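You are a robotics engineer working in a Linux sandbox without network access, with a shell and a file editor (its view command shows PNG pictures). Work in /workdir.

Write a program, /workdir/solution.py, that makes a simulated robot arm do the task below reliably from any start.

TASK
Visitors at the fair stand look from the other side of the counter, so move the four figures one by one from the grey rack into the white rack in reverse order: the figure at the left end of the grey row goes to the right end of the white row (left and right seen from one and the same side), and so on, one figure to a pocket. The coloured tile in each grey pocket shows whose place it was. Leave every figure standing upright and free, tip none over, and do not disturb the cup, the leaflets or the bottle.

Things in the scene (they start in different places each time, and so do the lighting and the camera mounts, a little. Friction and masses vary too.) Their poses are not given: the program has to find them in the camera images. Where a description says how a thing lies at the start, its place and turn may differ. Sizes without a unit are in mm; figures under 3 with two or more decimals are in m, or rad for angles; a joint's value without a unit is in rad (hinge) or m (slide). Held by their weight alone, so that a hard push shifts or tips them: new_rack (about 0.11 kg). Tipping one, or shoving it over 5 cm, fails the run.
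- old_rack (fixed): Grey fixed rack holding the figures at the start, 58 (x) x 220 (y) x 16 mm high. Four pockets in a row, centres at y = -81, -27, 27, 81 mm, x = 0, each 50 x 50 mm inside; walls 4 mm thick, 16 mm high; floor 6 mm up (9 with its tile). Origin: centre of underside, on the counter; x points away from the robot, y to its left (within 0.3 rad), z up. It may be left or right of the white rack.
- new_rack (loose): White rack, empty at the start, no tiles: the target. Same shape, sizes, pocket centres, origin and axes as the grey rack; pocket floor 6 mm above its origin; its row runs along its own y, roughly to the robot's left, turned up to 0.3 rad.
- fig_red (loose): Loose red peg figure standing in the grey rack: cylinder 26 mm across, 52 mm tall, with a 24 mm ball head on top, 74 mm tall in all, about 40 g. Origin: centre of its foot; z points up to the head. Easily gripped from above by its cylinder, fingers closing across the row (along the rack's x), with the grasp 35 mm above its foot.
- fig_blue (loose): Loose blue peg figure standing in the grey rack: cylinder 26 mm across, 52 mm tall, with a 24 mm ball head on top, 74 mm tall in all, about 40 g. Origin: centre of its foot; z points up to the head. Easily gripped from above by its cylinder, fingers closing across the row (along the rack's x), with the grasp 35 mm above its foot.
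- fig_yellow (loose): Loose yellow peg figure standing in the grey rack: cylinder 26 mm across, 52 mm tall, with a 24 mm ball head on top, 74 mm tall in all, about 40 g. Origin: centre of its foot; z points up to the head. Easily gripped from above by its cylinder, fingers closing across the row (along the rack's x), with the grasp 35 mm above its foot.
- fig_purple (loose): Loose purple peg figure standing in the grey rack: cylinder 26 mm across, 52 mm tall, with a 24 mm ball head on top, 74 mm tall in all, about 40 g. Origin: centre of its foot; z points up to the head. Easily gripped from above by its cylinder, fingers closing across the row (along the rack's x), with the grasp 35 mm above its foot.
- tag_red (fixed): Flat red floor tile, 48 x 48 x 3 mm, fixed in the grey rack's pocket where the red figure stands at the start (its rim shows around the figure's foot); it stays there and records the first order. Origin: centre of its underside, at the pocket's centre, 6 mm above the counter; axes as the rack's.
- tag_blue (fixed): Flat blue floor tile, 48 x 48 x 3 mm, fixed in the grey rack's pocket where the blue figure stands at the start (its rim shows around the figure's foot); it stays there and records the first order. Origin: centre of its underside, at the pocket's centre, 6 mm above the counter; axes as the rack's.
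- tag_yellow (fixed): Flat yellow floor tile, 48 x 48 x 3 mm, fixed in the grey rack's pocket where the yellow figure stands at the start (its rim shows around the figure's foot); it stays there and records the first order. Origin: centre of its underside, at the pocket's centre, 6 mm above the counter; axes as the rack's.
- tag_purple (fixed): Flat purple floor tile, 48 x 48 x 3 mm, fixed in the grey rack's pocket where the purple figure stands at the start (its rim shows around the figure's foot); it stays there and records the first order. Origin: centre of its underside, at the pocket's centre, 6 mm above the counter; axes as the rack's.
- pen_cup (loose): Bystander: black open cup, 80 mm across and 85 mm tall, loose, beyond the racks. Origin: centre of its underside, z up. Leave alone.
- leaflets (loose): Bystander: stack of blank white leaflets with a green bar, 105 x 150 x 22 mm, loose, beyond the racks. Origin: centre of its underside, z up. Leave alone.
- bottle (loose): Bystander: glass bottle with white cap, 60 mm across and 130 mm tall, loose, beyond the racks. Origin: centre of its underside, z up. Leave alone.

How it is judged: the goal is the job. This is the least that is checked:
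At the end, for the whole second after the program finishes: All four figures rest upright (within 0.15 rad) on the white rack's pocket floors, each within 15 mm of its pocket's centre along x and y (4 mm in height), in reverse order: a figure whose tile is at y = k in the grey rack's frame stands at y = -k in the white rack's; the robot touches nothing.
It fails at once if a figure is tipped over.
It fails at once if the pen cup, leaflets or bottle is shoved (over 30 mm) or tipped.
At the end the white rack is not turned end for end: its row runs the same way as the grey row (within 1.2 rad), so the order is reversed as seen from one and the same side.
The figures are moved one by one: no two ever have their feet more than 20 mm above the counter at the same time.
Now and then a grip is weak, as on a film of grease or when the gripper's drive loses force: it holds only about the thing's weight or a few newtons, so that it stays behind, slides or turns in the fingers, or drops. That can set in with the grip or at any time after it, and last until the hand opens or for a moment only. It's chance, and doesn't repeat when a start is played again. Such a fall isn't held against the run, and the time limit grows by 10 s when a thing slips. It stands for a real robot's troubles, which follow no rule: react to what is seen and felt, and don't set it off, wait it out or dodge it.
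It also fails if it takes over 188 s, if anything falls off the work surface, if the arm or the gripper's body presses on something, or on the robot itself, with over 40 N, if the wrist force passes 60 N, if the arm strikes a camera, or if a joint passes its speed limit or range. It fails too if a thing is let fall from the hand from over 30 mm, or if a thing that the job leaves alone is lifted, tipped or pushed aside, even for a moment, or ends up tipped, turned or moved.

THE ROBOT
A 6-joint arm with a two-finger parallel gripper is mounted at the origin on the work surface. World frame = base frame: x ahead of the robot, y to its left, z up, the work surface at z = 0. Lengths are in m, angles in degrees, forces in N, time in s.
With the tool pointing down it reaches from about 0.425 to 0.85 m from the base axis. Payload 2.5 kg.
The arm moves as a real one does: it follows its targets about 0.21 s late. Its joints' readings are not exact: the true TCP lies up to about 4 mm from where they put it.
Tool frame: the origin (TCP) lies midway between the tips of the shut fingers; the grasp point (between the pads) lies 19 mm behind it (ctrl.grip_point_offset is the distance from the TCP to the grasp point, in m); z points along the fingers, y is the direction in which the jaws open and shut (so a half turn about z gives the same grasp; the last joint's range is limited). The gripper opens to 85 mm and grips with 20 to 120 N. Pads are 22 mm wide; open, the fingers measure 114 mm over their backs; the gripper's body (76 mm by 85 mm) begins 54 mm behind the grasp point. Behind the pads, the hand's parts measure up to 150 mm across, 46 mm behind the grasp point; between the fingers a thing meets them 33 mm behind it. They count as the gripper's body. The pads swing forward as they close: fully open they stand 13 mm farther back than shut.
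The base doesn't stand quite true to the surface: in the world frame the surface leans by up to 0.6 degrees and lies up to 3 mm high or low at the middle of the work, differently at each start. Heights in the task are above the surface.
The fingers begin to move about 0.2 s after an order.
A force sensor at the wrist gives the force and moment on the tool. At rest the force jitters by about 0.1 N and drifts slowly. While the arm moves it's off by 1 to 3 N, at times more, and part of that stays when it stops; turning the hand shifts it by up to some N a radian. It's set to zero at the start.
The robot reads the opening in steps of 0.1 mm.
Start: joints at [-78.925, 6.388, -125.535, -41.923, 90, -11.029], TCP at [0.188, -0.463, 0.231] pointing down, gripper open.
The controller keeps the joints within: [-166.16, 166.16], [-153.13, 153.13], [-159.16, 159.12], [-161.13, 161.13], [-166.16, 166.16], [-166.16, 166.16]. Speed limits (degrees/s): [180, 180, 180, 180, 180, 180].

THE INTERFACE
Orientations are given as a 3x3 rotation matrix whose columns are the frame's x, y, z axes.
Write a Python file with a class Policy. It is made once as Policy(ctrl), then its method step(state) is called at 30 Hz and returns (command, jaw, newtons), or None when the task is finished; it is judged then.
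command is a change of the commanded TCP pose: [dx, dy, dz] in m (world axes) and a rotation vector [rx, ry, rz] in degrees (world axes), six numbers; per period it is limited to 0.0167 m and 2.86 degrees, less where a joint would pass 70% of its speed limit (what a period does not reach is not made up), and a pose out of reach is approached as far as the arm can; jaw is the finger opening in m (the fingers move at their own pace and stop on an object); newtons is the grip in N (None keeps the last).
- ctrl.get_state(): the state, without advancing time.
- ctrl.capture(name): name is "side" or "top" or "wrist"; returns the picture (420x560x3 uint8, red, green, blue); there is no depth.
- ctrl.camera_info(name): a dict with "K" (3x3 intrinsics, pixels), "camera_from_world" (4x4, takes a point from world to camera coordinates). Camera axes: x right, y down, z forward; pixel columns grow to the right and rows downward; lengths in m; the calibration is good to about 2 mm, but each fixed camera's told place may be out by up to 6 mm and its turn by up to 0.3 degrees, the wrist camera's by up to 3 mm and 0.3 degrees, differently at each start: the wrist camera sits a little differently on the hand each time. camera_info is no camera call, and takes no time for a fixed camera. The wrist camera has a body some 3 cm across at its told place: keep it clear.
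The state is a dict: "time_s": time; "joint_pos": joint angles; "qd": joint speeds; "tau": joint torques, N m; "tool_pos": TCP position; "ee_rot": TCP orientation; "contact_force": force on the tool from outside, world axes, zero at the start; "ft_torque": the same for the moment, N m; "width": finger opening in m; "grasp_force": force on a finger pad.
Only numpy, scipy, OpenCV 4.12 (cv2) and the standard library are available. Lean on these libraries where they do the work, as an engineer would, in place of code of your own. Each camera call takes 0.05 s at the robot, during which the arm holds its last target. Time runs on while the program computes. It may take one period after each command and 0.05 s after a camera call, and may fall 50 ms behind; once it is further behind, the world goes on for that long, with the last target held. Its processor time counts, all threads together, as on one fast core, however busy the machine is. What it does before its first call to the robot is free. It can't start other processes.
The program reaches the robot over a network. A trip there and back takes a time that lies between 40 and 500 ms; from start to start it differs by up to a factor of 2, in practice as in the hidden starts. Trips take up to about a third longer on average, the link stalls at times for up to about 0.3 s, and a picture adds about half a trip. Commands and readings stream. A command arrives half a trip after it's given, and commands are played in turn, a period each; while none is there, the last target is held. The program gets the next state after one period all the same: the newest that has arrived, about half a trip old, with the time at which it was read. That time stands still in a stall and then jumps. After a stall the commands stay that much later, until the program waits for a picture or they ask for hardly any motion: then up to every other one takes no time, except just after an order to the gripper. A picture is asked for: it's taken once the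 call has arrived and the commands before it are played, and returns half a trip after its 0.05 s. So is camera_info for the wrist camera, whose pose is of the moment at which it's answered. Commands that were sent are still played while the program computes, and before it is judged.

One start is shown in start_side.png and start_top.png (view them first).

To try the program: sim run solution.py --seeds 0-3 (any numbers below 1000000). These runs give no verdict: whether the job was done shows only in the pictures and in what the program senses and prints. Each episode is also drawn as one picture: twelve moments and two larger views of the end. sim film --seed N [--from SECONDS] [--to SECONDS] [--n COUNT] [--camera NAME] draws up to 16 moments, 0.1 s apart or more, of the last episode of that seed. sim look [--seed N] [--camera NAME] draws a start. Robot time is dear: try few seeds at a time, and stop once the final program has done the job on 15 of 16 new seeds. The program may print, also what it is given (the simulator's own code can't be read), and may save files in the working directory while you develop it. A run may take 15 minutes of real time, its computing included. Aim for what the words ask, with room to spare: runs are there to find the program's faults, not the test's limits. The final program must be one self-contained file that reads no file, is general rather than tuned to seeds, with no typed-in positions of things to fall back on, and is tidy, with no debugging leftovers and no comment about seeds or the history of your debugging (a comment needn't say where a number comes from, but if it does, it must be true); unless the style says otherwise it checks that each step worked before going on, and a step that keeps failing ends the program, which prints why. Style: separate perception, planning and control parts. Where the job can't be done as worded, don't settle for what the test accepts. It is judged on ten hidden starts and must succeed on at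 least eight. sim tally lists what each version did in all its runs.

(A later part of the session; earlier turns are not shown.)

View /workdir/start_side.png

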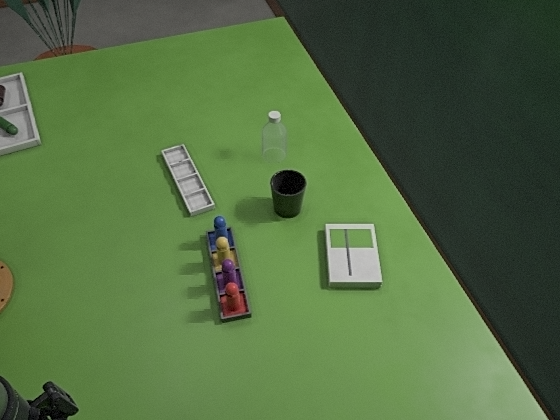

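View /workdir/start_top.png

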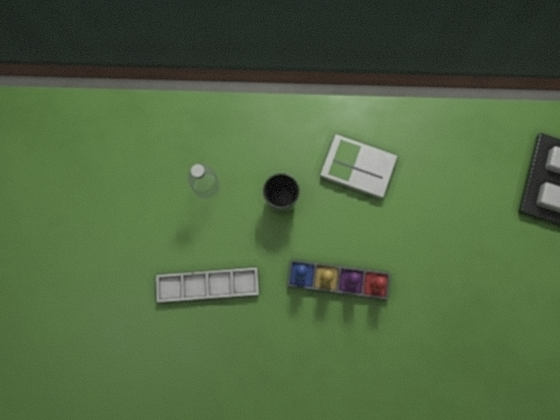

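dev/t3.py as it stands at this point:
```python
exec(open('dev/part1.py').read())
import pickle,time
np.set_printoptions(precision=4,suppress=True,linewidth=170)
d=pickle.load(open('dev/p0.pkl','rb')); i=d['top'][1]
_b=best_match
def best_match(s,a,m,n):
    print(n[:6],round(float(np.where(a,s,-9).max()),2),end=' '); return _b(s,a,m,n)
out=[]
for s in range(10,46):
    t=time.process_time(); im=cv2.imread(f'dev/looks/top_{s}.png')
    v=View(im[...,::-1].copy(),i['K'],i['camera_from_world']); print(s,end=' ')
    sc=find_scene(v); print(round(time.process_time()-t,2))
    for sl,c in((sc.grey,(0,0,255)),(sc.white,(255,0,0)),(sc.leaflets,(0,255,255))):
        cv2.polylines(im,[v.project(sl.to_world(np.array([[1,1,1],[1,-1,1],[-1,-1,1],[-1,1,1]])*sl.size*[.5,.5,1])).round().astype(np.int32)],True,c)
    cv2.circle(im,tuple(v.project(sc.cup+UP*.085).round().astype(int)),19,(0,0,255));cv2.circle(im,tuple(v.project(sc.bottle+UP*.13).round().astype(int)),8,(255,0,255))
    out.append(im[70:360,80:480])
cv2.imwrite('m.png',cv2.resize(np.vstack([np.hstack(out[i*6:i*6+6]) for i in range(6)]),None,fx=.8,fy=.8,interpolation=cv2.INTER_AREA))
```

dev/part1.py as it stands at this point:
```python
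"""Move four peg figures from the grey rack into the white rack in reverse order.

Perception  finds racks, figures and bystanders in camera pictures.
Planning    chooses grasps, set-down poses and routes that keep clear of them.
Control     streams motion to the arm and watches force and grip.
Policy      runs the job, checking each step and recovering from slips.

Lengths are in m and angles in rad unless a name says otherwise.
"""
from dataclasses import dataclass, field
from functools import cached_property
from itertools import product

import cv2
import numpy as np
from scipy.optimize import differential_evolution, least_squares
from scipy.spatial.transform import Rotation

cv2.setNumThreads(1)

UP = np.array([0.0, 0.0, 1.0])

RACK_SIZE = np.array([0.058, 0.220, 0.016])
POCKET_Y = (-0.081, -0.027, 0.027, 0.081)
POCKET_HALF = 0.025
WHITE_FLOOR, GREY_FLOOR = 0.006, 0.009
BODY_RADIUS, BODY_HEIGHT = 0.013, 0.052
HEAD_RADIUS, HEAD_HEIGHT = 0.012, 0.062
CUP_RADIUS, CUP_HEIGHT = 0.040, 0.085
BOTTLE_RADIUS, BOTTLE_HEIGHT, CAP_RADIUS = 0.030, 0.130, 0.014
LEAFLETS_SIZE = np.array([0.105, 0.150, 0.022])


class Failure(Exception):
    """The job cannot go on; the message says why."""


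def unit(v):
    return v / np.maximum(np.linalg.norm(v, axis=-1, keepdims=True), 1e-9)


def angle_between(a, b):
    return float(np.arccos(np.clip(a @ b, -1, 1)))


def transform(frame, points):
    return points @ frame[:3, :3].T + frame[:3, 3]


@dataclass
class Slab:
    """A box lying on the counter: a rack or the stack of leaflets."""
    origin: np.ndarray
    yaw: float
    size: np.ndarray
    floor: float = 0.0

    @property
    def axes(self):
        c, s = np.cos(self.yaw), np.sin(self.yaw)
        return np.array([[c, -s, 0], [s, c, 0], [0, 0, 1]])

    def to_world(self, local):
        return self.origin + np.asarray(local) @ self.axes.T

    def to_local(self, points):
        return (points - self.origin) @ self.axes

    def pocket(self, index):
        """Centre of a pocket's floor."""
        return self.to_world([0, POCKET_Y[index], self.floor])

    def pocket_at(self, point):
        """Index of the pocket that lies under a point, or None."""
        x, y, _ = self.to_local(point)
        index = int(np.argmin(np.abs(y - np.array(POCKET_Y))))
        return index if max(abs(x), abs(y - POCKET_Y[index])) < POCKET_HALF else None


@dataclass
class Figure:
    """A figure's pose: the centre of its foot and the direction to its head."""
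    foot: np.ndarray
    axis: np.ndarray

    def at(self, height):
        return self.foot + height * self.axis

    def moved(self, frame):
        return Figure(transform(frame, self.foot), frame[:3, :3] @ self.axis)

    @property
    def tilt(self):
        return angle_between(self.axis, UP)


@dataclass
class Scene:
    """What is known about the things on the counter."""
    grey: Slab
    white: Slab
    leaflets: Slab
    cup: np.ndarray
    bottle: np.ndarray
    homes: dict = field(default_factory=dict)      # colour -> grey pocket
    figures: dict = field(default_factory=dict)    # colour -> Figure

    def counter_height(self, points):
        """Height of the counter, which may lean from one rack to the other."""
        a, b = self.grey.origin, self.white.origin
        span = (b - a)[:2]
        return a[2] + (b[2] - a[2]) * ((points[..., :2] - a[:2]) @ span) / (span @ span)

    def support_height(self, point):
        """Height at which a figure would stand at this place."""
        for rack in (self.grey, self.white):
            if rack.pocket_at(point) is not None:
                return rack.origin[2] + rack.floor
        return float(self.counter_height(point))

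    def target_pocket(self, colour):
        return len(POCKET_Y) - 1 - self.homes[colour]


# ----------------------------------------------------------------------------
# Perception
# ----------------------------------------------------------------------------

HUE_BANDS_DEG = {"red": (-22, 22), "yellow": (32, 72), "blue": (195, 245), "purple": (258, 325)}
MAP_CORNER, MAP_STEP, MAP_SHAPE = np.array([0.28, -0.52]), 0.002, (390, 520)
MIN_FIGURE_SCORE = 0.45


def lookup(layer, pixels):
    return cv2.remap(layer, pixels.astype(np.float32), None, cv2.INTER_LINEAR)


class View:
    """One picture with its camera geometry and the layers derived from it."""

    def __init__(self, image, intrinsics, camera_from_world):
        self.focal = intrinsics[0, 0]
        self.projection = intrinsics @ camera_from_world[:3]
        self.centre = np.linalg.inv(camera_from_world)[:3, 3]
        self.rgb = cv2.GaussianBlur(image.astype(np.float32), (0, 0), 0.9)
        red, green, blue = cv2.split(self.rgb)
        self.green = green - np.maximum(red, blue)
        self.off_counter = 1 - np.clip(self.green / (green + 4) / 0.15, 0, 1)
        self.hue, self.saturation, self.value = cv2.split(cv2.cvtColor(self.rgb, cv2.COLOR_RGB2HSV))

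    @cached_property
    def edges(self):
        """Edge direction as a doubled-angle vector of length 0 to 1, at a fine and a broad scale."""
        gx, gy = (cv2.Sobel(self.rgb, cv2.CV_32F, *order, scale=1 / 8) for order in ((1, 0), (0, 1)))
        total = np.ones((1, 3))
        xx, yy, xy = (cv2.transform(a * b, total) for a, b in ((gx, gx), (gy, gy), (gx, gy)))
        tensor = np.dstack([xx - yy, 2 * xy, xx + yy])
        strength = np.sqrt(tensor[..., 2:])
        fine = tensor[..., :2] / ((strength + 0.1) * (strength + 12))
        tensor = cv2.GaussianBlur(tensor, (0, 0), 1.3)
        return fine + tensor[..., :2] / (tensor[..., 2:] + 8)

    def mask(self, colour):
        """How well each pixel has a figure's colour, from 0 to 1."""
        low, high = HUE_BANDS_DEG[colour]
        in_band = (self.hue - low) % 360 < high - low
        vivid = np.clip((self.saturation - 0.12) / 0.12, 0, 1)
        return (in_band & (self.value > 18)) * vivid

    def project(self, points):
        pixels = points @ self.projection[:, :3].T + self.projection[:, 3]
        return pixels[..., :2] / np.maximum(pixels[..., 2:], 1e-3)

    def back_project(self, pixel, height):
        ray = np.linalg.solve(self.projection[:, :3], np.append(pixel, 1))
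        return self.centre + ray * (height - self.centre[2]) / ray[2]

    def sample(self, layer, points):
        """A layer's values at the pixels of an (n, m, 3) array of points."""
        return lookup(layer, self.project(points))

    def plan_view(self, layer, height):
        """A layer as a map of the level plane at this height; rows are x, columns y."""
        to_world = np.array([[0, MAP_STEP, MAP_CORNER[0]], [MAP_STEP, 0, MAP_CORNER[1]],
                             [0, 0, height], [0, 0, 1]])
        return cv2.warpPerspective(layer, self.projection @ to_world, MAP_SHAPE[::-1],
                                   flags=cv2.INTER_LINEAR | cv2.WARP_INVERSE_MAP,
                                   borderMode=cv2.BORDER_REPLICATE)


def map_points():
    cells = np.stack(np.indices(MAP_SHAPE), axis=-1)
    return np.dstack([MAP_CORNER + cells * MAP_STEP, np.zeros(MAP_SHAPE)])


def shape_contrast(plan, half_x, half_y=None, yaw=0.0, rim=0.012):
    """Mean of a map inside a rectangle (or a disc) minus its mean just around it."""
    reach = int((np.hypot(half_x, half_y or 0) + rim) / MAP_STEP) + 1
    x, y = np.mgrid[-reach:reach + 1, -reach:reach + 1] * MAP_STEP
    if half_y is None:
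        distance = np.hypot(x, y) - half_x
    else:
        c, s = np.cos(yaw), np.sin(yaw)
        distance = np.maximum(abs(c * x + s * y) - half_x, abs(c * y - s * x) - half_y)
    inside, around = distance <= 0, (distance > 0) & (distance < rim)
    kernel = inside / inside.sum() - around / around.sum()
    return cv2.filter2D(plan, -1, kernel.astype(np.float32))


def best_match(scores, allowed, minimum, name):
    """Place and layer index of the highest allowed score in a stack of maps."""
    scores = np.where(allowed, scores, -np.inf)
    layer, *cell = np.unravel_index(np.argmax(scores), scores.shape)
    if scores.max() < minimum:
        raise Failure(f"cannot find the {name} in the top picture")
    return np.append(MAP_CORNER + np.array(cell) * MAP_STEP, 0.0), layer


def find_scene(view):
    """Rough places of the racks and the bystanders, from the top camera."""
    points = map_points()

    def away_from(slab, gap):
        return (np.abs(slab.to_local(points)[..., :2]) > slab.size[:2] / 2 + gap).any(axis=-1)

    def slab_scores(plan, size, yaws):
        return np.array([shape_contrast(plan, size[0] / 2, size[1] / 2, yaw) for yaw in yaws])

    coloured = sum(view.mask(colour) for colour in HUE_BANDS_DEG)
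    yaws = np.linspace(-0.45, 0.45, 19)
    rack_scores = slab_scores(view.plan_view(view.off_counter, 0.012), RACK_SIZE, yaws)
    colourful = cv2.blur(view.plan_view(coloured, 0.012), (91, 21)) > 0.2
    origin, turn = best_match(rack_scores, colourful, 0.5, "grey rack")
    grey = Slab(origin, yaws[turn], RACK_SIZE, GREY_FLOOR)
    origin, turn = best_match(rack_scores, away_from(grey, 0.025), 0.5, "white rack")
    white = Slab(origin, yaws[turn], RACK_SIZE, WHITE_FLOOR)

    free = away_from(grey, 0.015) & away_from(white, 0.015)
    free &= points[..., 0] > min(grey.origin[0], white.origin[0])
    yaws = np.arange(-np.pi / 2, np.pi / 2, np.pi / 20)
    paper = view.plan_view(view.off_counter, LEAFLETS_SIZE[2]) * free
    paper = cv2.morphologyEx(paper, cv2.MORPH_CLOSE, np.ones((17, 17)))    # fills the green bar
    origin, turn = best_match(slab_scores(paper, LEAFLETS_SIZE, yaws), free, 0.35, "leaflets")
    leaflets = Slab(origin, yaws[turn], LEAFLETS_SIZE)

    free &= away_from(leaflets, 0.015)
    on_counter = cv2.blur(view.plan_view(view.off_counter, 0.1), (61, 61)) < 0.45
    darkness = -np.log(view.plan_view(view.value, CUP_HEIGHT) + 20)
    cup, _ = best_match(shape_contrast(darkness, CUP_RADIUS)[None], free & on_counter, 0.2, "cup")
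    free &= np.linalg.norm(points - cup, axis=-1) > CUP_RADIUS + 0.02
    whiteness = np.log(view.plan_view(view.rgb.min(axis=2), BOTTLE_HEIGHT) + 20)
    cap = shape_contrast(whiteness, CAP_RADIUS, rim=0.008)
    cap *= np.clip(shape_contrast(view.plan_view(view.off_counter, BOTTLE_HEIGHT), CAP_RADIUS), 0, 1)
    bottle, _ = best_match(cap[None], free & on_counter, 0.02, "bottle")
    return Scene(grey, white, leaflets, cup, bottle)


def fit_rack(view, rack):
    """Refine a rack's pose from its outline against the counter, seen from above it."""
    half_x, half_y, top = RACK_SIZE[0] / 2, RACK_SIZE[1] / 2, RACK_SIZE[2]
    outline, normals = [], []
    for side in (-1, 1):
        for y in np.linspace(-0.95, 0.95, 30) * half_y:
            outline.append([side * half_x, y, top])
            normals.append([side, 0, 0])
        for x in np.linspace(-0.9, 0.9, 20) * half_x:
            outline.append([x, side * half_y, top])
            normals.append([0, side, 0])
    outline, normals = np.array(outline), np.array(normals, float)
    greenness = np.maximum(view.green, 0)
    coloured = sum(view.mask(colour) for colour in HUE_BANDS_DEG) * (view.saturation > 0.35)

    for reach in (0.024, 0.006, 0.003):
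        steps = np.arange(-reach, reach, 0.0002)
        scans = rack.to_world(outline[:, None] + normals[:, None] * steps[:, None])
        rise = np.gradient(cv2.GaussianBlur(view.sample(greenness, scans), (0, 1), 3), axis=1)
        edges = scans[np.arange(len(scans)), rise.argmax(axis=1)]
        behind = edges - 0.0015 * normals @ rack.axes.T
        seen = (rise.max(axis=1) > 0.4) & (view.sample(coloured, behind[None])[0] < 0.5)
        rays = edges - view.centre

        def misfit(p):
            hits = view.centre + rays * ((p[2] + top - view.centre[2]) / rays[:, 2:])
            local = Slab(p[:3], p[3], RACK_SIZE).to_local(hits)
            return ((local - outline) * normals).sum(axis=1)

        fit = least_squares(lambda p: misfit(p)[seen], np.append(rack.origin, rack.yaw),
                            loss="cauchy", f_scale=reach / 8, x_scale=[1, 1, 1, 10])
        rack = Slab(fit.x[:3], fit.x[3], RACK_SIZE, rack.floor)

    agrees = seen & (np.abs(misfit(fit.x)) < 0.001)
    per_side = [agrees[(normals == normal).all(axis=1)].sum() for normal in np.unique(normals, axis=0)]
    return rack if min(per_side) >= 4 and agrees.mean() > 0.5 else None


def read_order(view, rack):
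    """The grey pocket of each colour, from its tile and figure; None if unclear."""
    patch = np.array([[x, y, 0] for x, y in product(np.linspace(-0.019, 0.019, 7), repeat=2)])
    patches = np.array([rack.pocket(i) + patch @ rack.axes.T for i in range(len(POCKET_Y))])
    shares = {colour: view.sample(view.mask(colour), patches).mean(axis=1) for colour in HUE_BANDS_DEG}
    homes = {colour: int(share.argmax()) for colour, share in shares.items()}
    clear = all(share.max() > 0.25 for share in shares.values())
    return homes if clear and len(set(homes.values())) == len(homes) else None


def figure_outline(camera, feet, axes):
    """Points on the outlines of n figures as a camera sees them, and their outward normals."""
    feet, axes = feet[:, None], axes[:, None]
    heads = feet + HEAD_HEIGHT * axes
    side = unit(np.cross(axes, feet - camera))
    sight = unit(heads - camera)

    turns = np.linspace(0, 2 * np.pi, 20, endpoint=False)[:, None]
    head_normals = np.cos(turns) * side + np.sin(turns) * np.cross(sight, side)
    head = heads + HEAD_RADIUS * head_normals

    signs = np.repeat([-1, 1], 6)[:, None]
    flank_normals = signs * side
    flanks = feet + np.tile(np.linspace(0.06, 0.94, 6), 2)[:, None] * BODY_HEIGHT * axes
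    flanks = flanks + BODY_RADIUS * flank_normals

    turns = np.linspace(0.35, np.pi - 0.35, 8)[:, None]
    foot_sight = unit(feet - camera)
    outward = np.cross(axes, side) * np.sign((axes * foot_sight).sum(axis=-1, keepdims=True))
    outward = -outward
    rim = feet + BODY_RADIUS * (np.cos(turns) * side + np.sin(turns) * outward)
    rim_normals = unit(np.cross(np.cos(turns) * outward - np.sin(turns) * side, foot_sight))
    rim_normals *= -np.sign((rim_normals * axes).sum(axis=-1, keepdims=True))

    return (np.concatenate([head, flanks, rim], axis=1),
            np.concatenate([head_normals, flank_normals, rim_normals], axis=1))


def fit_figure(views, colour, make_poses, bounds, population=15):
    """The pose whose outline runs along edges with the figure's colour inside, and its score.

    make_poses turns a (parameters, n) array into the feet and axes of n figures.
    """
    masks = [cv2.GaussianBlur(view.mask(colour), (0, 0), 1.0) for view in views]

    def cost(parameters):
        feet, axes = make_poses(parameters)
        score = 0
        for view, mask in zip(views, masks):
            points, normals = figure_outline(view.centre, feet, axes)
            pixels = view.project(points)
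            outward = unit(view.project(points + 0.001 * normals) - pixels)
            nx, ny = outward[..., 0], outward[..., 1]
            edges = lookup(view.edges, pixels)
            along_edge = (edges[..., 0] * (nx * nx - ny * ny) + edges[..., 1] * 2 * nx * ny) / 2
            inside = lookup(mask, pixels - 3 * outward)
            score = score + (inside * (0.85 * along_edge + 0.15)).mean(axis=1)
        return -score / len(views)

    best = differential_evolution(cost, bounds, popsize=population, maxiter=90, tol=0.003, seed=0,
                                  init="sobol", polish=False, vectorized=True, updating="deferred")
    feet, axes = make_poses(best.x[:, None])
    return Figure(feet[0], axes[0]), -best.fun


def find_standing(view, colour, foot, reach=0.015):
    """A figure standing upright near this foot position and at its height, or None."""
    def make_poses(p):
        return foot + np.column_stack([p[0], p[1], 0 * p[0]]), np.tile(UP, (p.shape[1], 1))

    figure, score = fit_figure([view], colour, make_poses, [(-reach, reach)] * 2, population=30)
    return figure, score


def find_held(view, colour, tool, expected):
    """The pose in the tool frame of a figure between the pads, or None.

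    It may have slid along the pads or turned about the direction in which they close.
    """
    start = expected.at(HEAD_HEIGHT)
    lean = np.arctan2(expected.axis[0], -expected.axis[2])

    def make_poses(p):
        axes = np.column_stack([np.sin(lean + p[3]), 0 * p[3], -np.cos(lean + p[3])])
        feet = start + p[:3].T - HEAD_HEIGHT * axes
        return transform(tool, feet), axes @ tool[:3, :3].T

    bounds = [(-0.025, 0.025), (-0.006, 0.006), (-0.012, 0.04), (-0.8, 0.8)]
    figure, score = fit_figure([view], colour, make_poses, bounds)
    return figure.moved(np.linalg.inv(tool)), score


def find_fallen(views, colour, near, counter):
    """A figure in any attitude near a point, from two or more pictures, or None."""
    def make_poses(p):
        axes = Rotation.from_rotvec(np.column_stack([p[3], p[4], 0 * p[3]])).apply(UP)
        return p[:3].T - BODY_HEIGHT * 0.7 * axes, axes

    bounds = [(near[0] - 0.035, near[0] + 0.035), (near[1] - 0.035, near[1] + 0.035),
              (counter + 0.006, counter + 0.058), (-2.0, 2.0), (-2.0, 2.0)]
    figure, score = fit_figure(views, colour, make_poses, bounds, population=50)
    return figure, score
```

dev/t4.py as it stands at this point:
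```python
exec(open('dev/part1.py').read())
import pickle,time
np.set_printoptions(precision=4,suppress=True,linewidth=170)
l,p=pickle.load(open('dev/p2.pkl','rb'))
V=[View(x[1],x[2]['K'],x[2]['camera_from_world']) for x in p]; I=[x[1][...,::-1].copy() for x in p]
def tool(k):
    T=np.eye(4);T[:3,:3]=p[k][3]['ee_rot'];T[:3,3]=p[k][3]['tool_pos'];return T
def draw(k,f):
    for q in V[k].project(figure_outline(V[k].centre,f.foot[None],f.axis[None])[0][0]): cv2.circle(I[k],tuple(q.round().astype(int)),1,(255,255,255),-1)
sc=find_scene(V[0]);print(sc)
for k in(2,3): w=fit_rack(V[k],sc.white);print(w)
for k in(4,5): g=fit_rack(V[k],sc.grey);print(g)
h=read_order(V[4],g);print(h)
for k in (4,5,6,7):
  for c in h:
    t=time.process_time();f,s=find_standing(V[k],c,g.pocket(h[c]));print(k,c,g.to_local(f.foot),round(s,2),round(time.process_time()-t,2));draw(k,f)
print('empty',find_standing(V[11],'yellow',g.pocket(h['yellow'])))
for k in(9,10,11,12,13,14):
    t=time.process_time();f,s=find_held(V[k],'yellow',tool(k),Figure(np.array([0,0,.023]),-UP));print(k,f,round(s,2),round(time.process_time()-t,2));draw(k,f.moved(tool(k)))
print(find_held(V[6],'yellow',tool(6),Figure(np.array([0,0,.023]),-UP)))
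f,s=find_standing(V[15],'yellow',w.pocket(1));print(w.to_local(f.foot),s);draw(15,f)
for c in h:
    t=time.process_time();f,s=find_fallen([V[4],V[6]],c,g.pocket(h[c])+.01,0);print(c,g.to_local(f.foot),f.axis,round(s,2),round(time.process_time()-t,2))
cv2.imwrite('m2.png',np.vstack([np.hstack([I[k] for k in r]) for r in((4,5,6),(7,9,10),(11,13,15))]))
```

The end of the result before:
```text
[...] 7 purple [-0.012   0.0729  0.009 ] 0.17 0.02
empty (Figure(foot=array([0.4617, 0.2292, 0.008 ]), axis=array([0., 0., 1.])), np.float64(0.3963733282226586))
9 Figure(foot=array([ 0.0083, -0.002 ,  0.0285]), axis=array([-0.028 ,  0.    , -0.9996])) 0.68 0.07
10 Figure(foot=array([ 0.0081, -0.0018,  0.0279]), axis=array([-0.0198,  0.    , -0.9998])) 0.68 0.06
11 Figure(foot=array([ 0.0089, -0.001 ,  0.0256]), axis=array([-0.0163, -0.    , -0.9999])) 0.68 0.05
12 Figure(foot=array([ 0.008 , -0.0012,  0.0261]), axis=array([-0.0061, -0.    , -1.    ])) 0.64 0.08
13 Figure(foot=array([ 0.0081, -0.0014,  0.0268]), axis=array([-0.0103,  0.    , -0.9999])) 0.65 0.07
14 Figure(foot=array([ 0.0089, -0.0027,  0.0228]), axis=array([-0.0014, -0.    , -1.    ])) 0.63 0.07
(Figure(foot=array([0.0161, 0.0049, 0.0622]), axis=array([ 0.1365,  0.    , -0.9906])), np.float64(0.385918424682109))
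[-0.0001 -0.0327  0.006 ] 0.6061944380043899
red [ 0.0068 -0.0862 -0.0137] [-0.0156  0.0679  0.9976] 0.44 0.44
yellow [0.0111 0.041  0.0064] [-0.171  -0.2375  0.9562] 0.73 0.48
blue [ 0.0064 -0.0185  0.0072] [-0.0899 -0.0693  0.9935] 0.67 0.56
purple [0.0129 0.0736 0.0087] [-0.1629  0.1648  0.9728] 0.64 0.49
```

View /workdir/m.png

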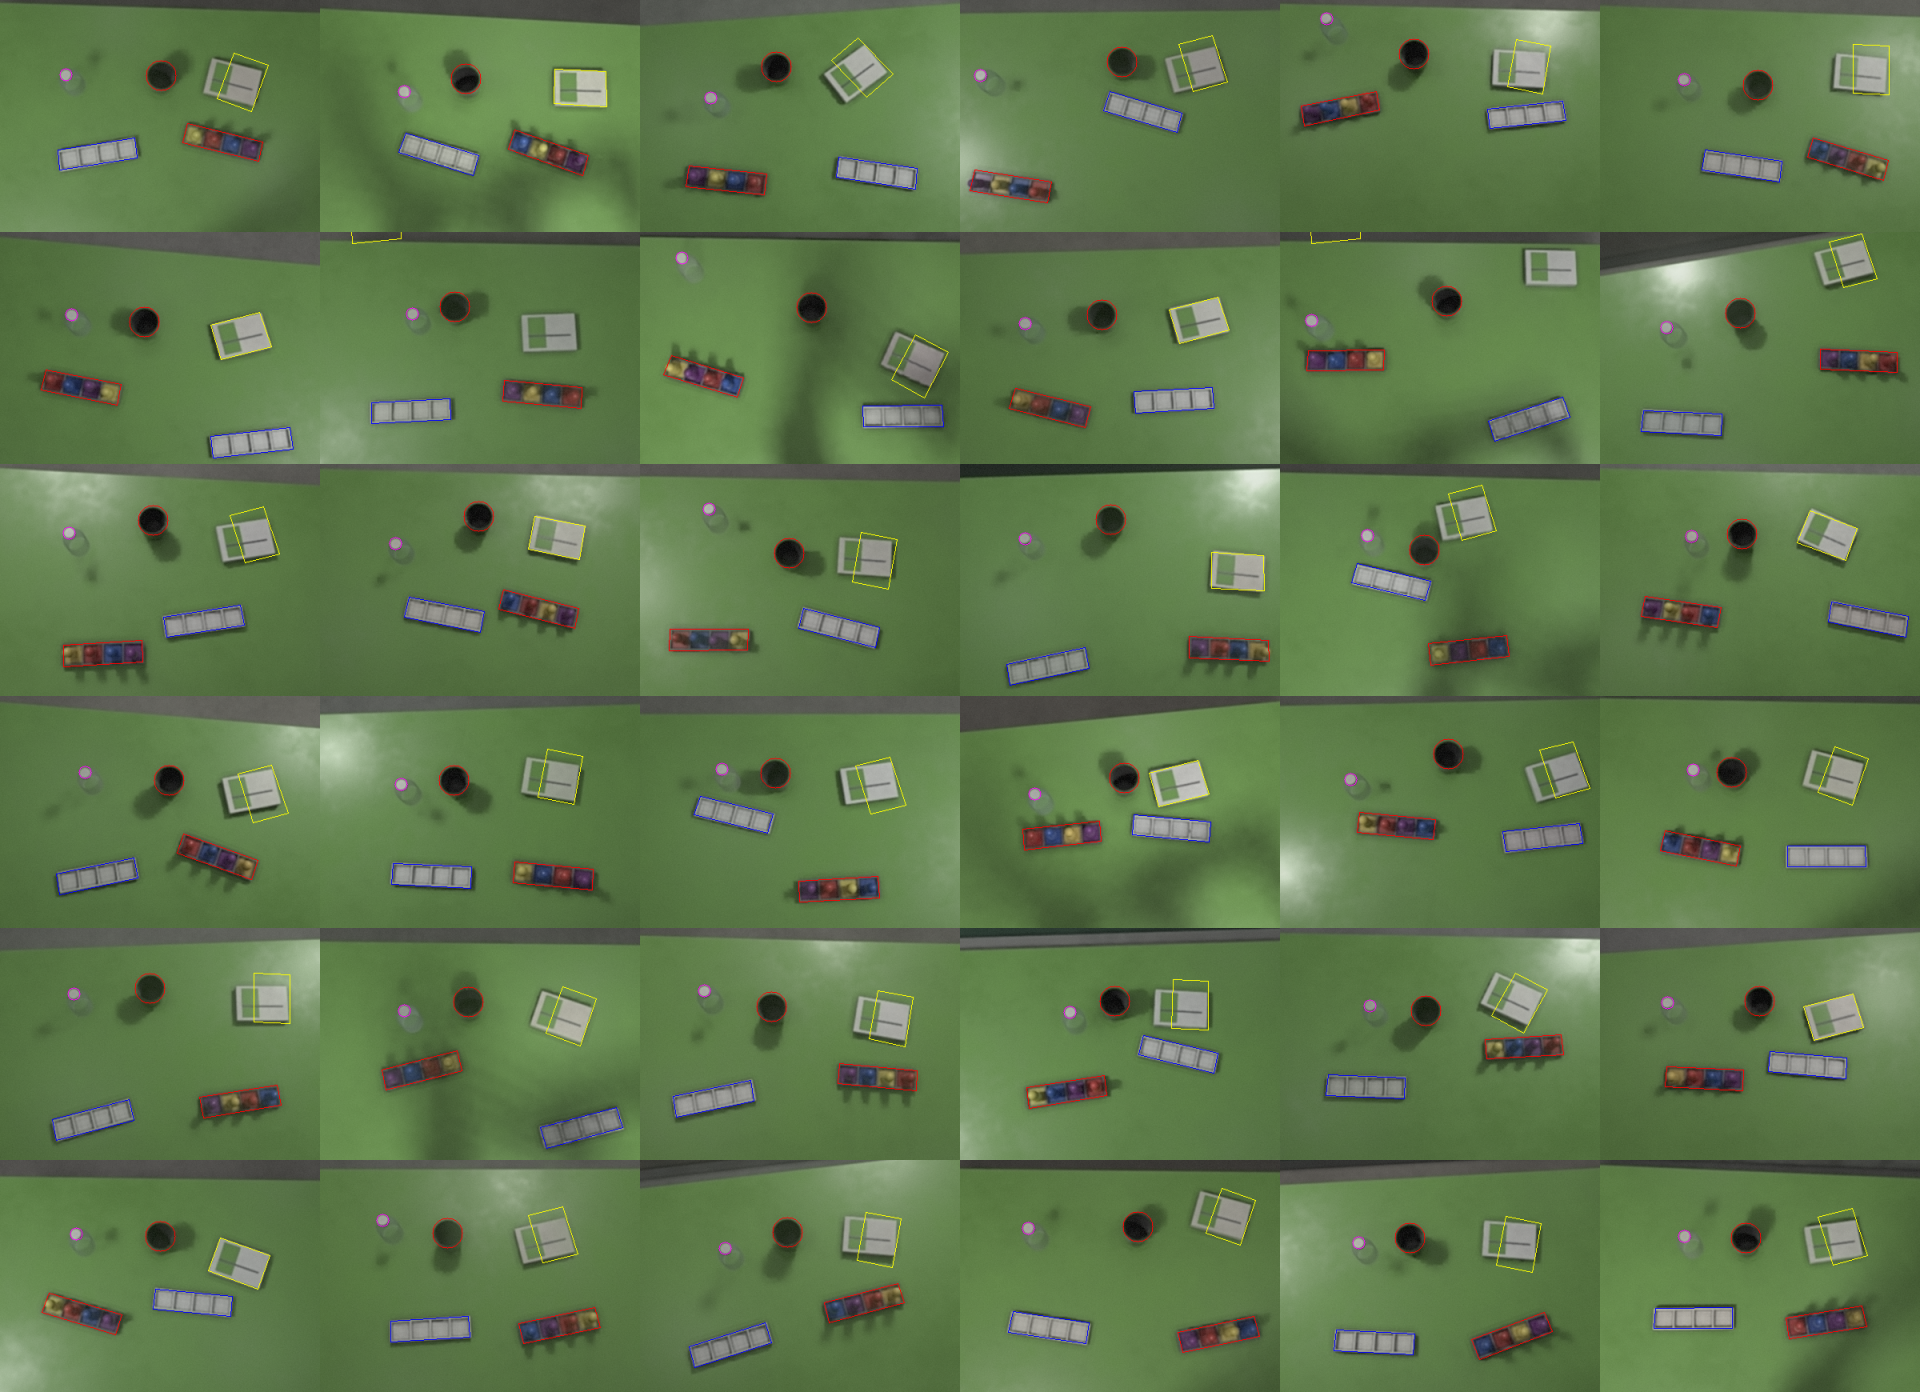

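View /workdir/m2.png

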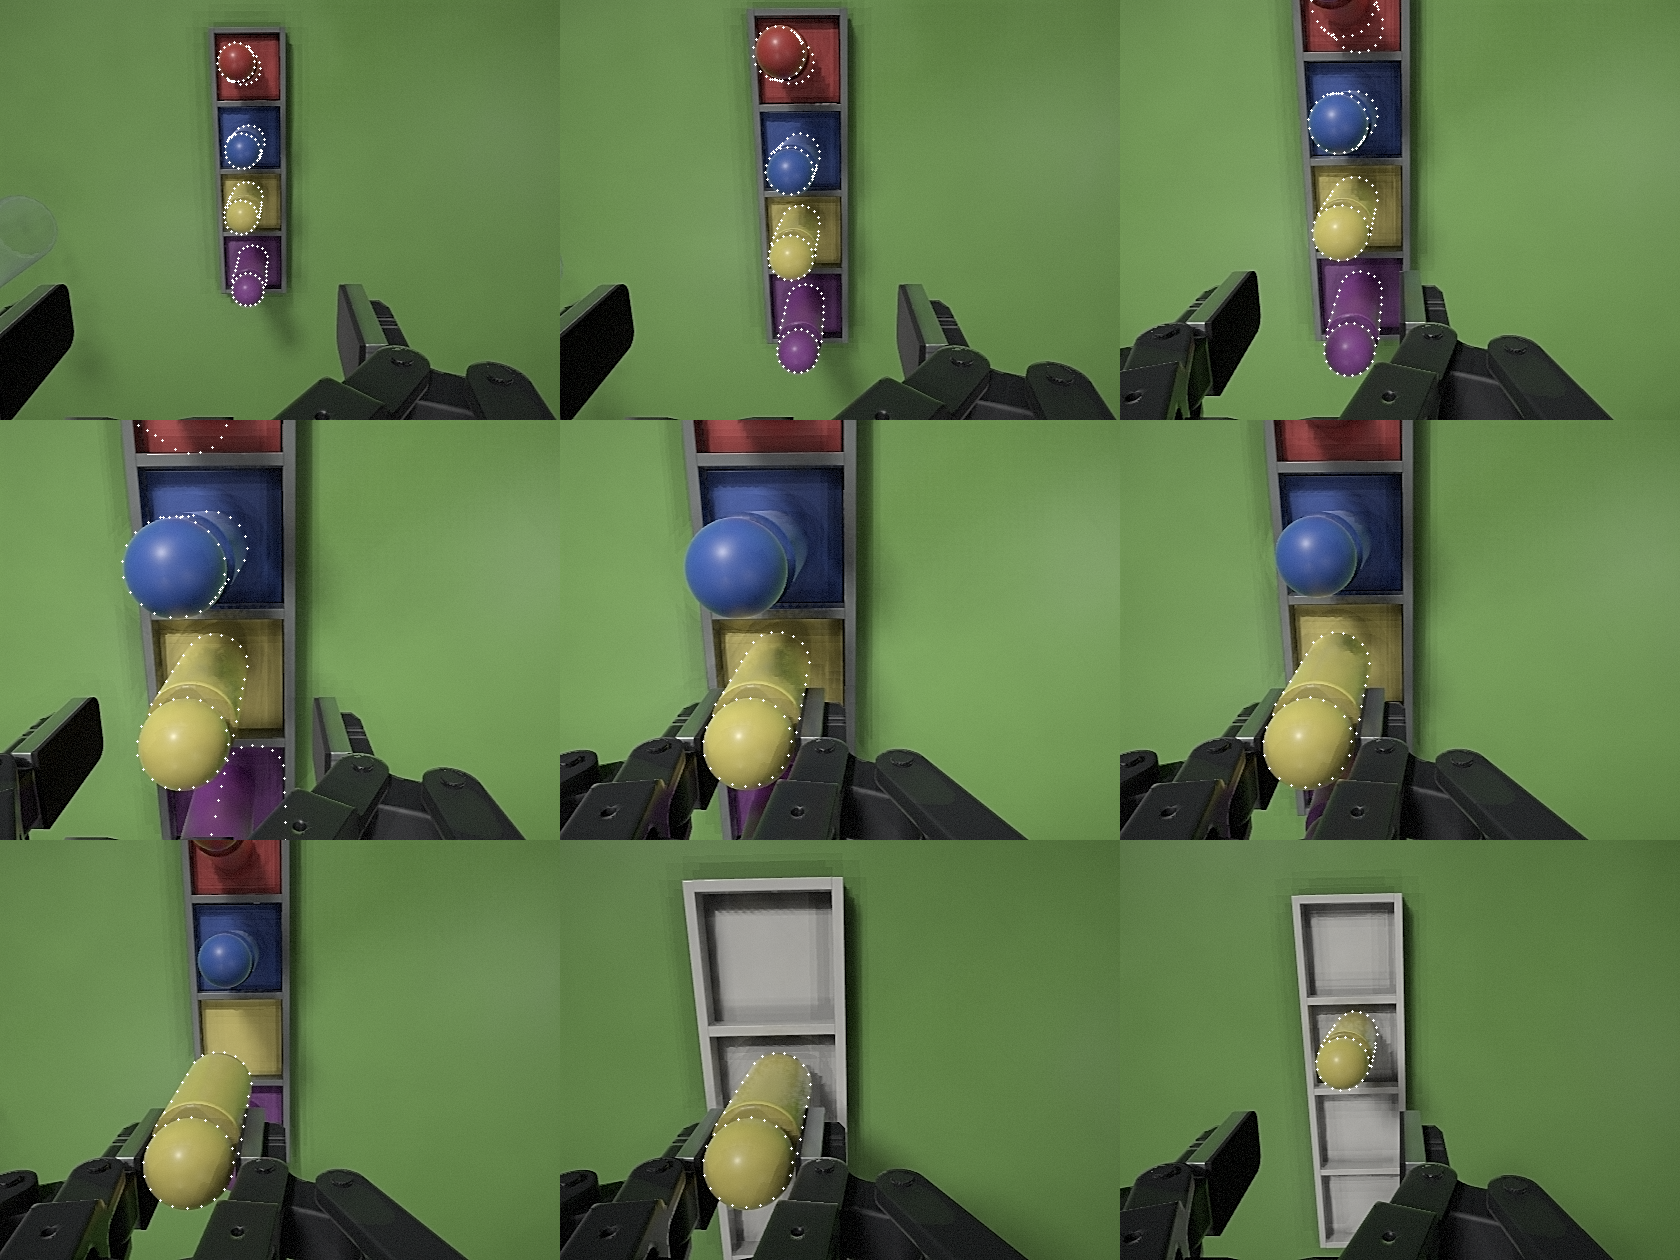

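```bash
cd /workdir; python3 - <<'E'
s=open('dev/part1.py').read()
a=s.index('def figure_outline'); b=s.index('def fit_figure')
s=s[:a]+'''def figure_outline(camera, feet, axes):
    """Edge points of n figures as a camera sees them, their outward normals, and which show."""
    feet, axes = feet[:, None], axes[:, None]
    heads = feet + HEAD_HEIGHT * axes
    sight = unit(heads - camera)
    side = unit(np.cross(axes, sight))

    turns = np.linspace(0, 2 * np.pi, 24, endpoint=False)[:, None]
    head_normals = np.cos(turns) * side + np.sin(turns) * np.cross(sight, side)
    head = heads + HEAD_RADIUS * head_normals

    flank_normals = np.repeat([-1, 1], 6)[:, None] * side
    heights = np.tile(np.linspace(0.06, 0.94, 6), 2)[:, None] * BODY_HEIGHT
    flanks = feet + heights * axes + BODY_RADIUS * flank_normals

    turns = np.linspace(0.4, np.pi - 0.4, 7)[:, None]
    footward = -np.cross(axes, side) * np.sign((axes * sight).sum(axis=-1, keepdims=True))
    rim = feet + BODY_RADIUS * (np.cos(turns) * side + np.sin(turns) * footward)
    rim_normals = unit(np.cross(np.cos(turns) * footward - np.sin(turns) * side, rim - camera))
    rim_normals *= -np.sign((rim_normals * axes).sum(axis=-1, keepdims=True))

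    points = np.concatenate([head, flanks, rim, rim + BODY_HEIGHT * axes], axis=1)
    normals = np.concatenate([head_normals, flank_normals, rim_normals, rim_normals], axis=1)
    past_head = np.linalg.norm(np.cross(unit(points - camera), heads - camera), axis=-1)
    return points, normals, past_head > 0.97 * HEAD_RADIUS


'''+s[b:]
s=s.replace("points, normals = figure_outline","points, normals, visible = figure_outline")
s=s.replace("score = score + (inside * (0.85 * along_edge + 0.15)).mean(axis=1)","score = score + (inside * (0.85 * np.where(visible, along_edge, 0.25) + 0.15)).mean(axis=1)")
s=s.replace('''    free = away_from(grey, 0.015) & away_from(white, 0.015)
    free &= points[..., 0] > min(grey.origin[0], white.origin[0])
''','''    free = counter_region(view) & away_from(grey, 0.015) & away_from(white, 0.015)
    free &= points[..., 0] > min(grey.origin[0], white.origin[0])
''')
s=s.replace('''    paper = view.plan_view(view.off_counter, LEAFLETS_SIZE[2]) * free
    paper = cv2.morphologyEx(paper, cv2.MORPH_CLOSE, np.ones((17, 17)))    # fills the green bar
''','''    paper = view.plan_view(view.off_counter, LEAFLETS_SIZE[2]) * free
    paper = cv2.morphologyEx(cv2.dilate(paper, None), cv2.MORPH_CLOSE, np.ones((29, 29)))    # fills the bar
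''')
s=s.replace("    on_counter = cv2.blur(view.plan_view(view.off_counter, 0.1), (61, 61)) < 0.45\n","").replace("free & on_counter","free")
s=s.replace('def find_scene','''def counter_region(view):
    """The map cells that lie on the counter: the convex hull of its largest green patch."""
    green = (view.plan_view(view.off_counter, 0.0) < 0.3).astype(np.uint8)
    outlines, _ = cv2.findContours(green, cv2.RETR_EXTERNAL, cv2.CHAIN_APPROX_SIMPLE)
    hull = cv2.convexHull(max(outlines, key=cv2.contourArea))
    return cv2.erode(cv2.fillConvexPoly(np.zeros_like(green), hull, 1), np.ones((7, 7))) > 0


def find_scene''')
open('dev/part1.py','w').write(s)
E
python3 dev/t3.py | awk '{print $1,$8,$10,$12}' | tr '\n' ';'; python3 dev/t4.py | tail -n +6
```

View /workdir/m.png

```text
10 0.67 0.59 0.28;11 0.7 0.84 0.24;12 0.61 0.87 0.25;13 0.69 0.56 0.29;14 0.57 0.9 0.31;15 0.59 0.53 0.28;16 0.74 0.84 0.28;17 0.58 0.55 0.23;18 0.64 0.79 0.23;19 0.69 0.6 0.25;20 0.57 0.85 0.29;21 0.56 0.53 0.19;22 0.64 0.97 0.27;23 0.64 0.9 0.33;24 0.71 0.83 0.34;25 0.72 0.58 0.21;26 0.6 0.59 0.27;27 0.64 0.89 0.32;28 0.65 0.86 0.22;29 0.5 0.88 0.28;30 0.66 0.59 0.25;31 0.65 0.84 0.27;32 0.59 0.83 0.34;33 0.55 0.78 0.3;34 0.61 0.52 0.24;35 0.57 0.49 0.21;36 0.67 0.64 0.32;37 0.62 0.83 0.3;38 0.58 0.64 0.23;39 0.69 0.87 0.29;40 0.62 0.6 0.29;41 0.6 0.43 0.3;42 0.64 0.57 0.26;43 0.56 0.76 0.31;44 0.69 0.89 0.28;45 0.62 0.82 0.27;{'red': 0, 'yellow': 2, 'blue': 1, 'purple': 3}
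4 red [ 0.0037 -0.0815  0.009 ] 0.63 0.27
4 yellow [0.0048 0.0239 0.009 ] 0.57 0.03
4 blue [ 0.0016 -0.0239  0.009 ] 0.59 0.03
4 purple [0.0011 0.0803 0.009 ] 0.49 0.02
5 red [ 0.0031 -0.0824  0.009 ] 0.58 0.05
5 yellow [0.0027 0.0232 0.009 ] 0.58 0.04
5 blue [ 0.0017 -0.0244  0.009 ] 0.61 0.03
5 purple [0.0009 0.0804 0.009 ] 0.57 0.03
6 red [-0.002  -0.0688  0.009 ] 0.3 0.05
6 yellow [0.0025 0.0231 0.009 ] 0.61 0.03
6 blue [ 0.0015 -0.0239  0.009 ] 0.65 0.03
6 purple [0.0007 0.0809 0.009 ] 0.59 0.04
7 red [-0.0028 -0.0696  0.009 ] 0.09 0.07
7 yellow [0.0026 0.0234 0.009 ] 0.65 0.03
7 blue [ 0.0013 -0.0235  0.009 ] 0.49 0.04
7 purple [-0.0002  0.0657  0.009 ] 0.12 0.05
empty (Figure(foot=array([0.4833, 0.2413, 0.008 ]), axis=array([0., 0., 1.])), np.float64(0.3656577169094311))
9 Figure(foot=array([-0.0207, -0.006 ,  0.0351]), axis=array([ 0.3402,  0.    , -0.9404])) 0.6 0.08
10 Figure(foot=array([ 0.0071, -0.0025,  0.032 ]), axis=array([-0.0282,  0.    , -0.9996])) 0.67 0.07
11 Figure(foot=array([ 0.0089, -0.0009,  0.025 ]), axis=array([-0.0134,  0.    , -0.9999])) 0.69 0.06
12 Figure(foot=array([ 0.0081, -0.0009,  0.025 ]), axis=array([-0.0005, -0.    , -1.    ])) 0.63 0.11
13 Figure(foot=array([ 0.0088, -0.0008,  0.0252]), axis=array([-0.0131,  0.    , -0.9999])) 0.67 0.08
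14 Figure(foot=array([ 0.008 , -0.0025,  0.0223]), axis=array([ 0.016 ,  0.    , -0.9999])) 0.63 0.08
(Figure(foot=array([0.0212, 0.006 , 0.0624]), axis=array([ 0.0477,  0.    , -0.9989])), np.float64(0.38077641442721377))
[ 0.0001 -0.0328  0.006 ] 0.6365745305501896
red [ 0.0068 -0.0863 -0.0141] [-0.0017  0.0623  0.9981] 0.42 0.69
yellow [ 0.0095  0.0394 -0.0023] [-0.1111 -0.1825  0.9769] 0.69 0.65
blue [ 0.0068 -0.0213  0.0055] [-0.089  -0.0224  0.9958] 0.63 0.72
purple [0.0131 0.0739 0.0079] [-0.1662  0.1705  0.9713] 0.62 0.58
```

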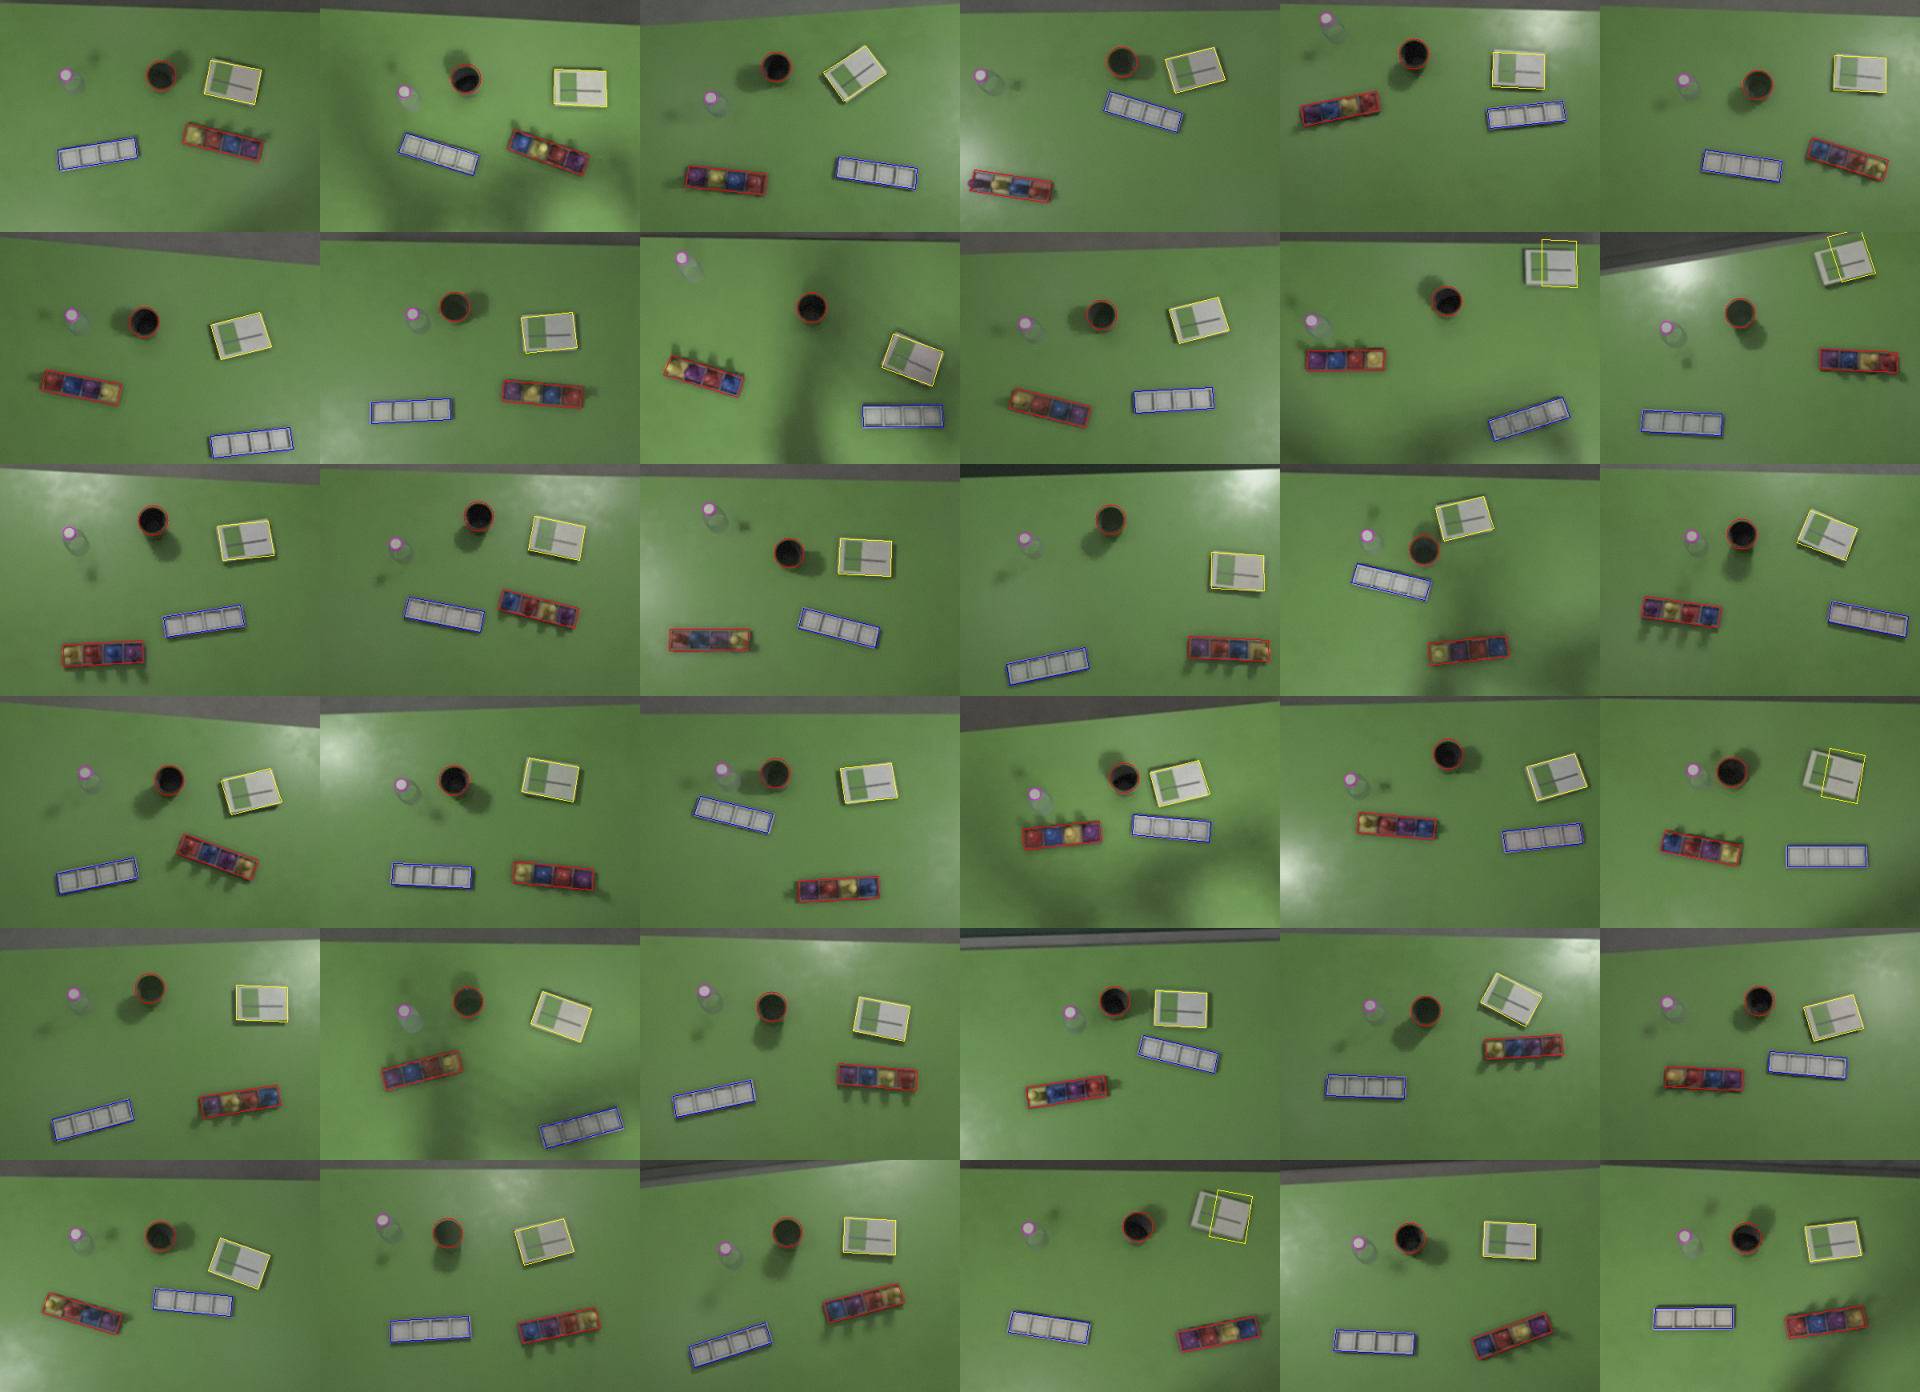

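```bash
cd /workdir; cat > dev/t5.py <<'E'
exec(open('dev/part1.py').read())
import pickle
np.set_printoptions(precision=4,suppress=True,linewidth=170)
l,p=pickle.load(open('dev/p2.pkl','rb'))
print([ (x[3]['time_s'],x[3]['tool_pos'],x[3]['joint_pos']) for x in p[:2]], l[0][0]['tool_pos'],l[0][0]['joint_pos'])
V=[View(x[1],x[2]['K'],x[2]['camera_from_world']) for x in p[:2]]
sc=find_scene(V[0]); v=V[1]
c=v.project(sc.bottle+UP*.06).round().astype(int); im=cv2.resize(p[1][1][c[1]-45:c[1]+45,c[0]-45:c[0]+45,::-1],None,fx=9,fy=9,interpolation=cv2.INTER_CUBIC)
t=np.linspace(0,6.28,40)
for z,r in((0,.03),(.08,.03),(.1,.03),(.13,.014)):
    for q in v.project(sc.bottle+np.c_[r*np.cos(t),r*np.sin(t),0*t+z]): cv2.circle(im,tuple(((q-c+45.5)*9).astype(int)),1,(0,0,255),-1)
cv2.imwrite('m.png',im)
E
python3 dev/t5.py
```

View /workdir/m.png

```text
[(0.2167, array([ 0.1874, -0.4592,  0.2271]), array([ -78.9242,    6.3892, -125.9397,  -41.6656,   90.0006,  -11.0296])), (0.6583, array([ 0.1874, -0.4592,  0.2271]), array([ -78.9239,    6.3891, -125.9397,  -41.6656,   90.0007,  -11.0294]))] [ 0.1874 -0.4592  0.2271] [ -78.9244    6.3899 -125.939   -41.6659   90.0005  -11.0294]
```

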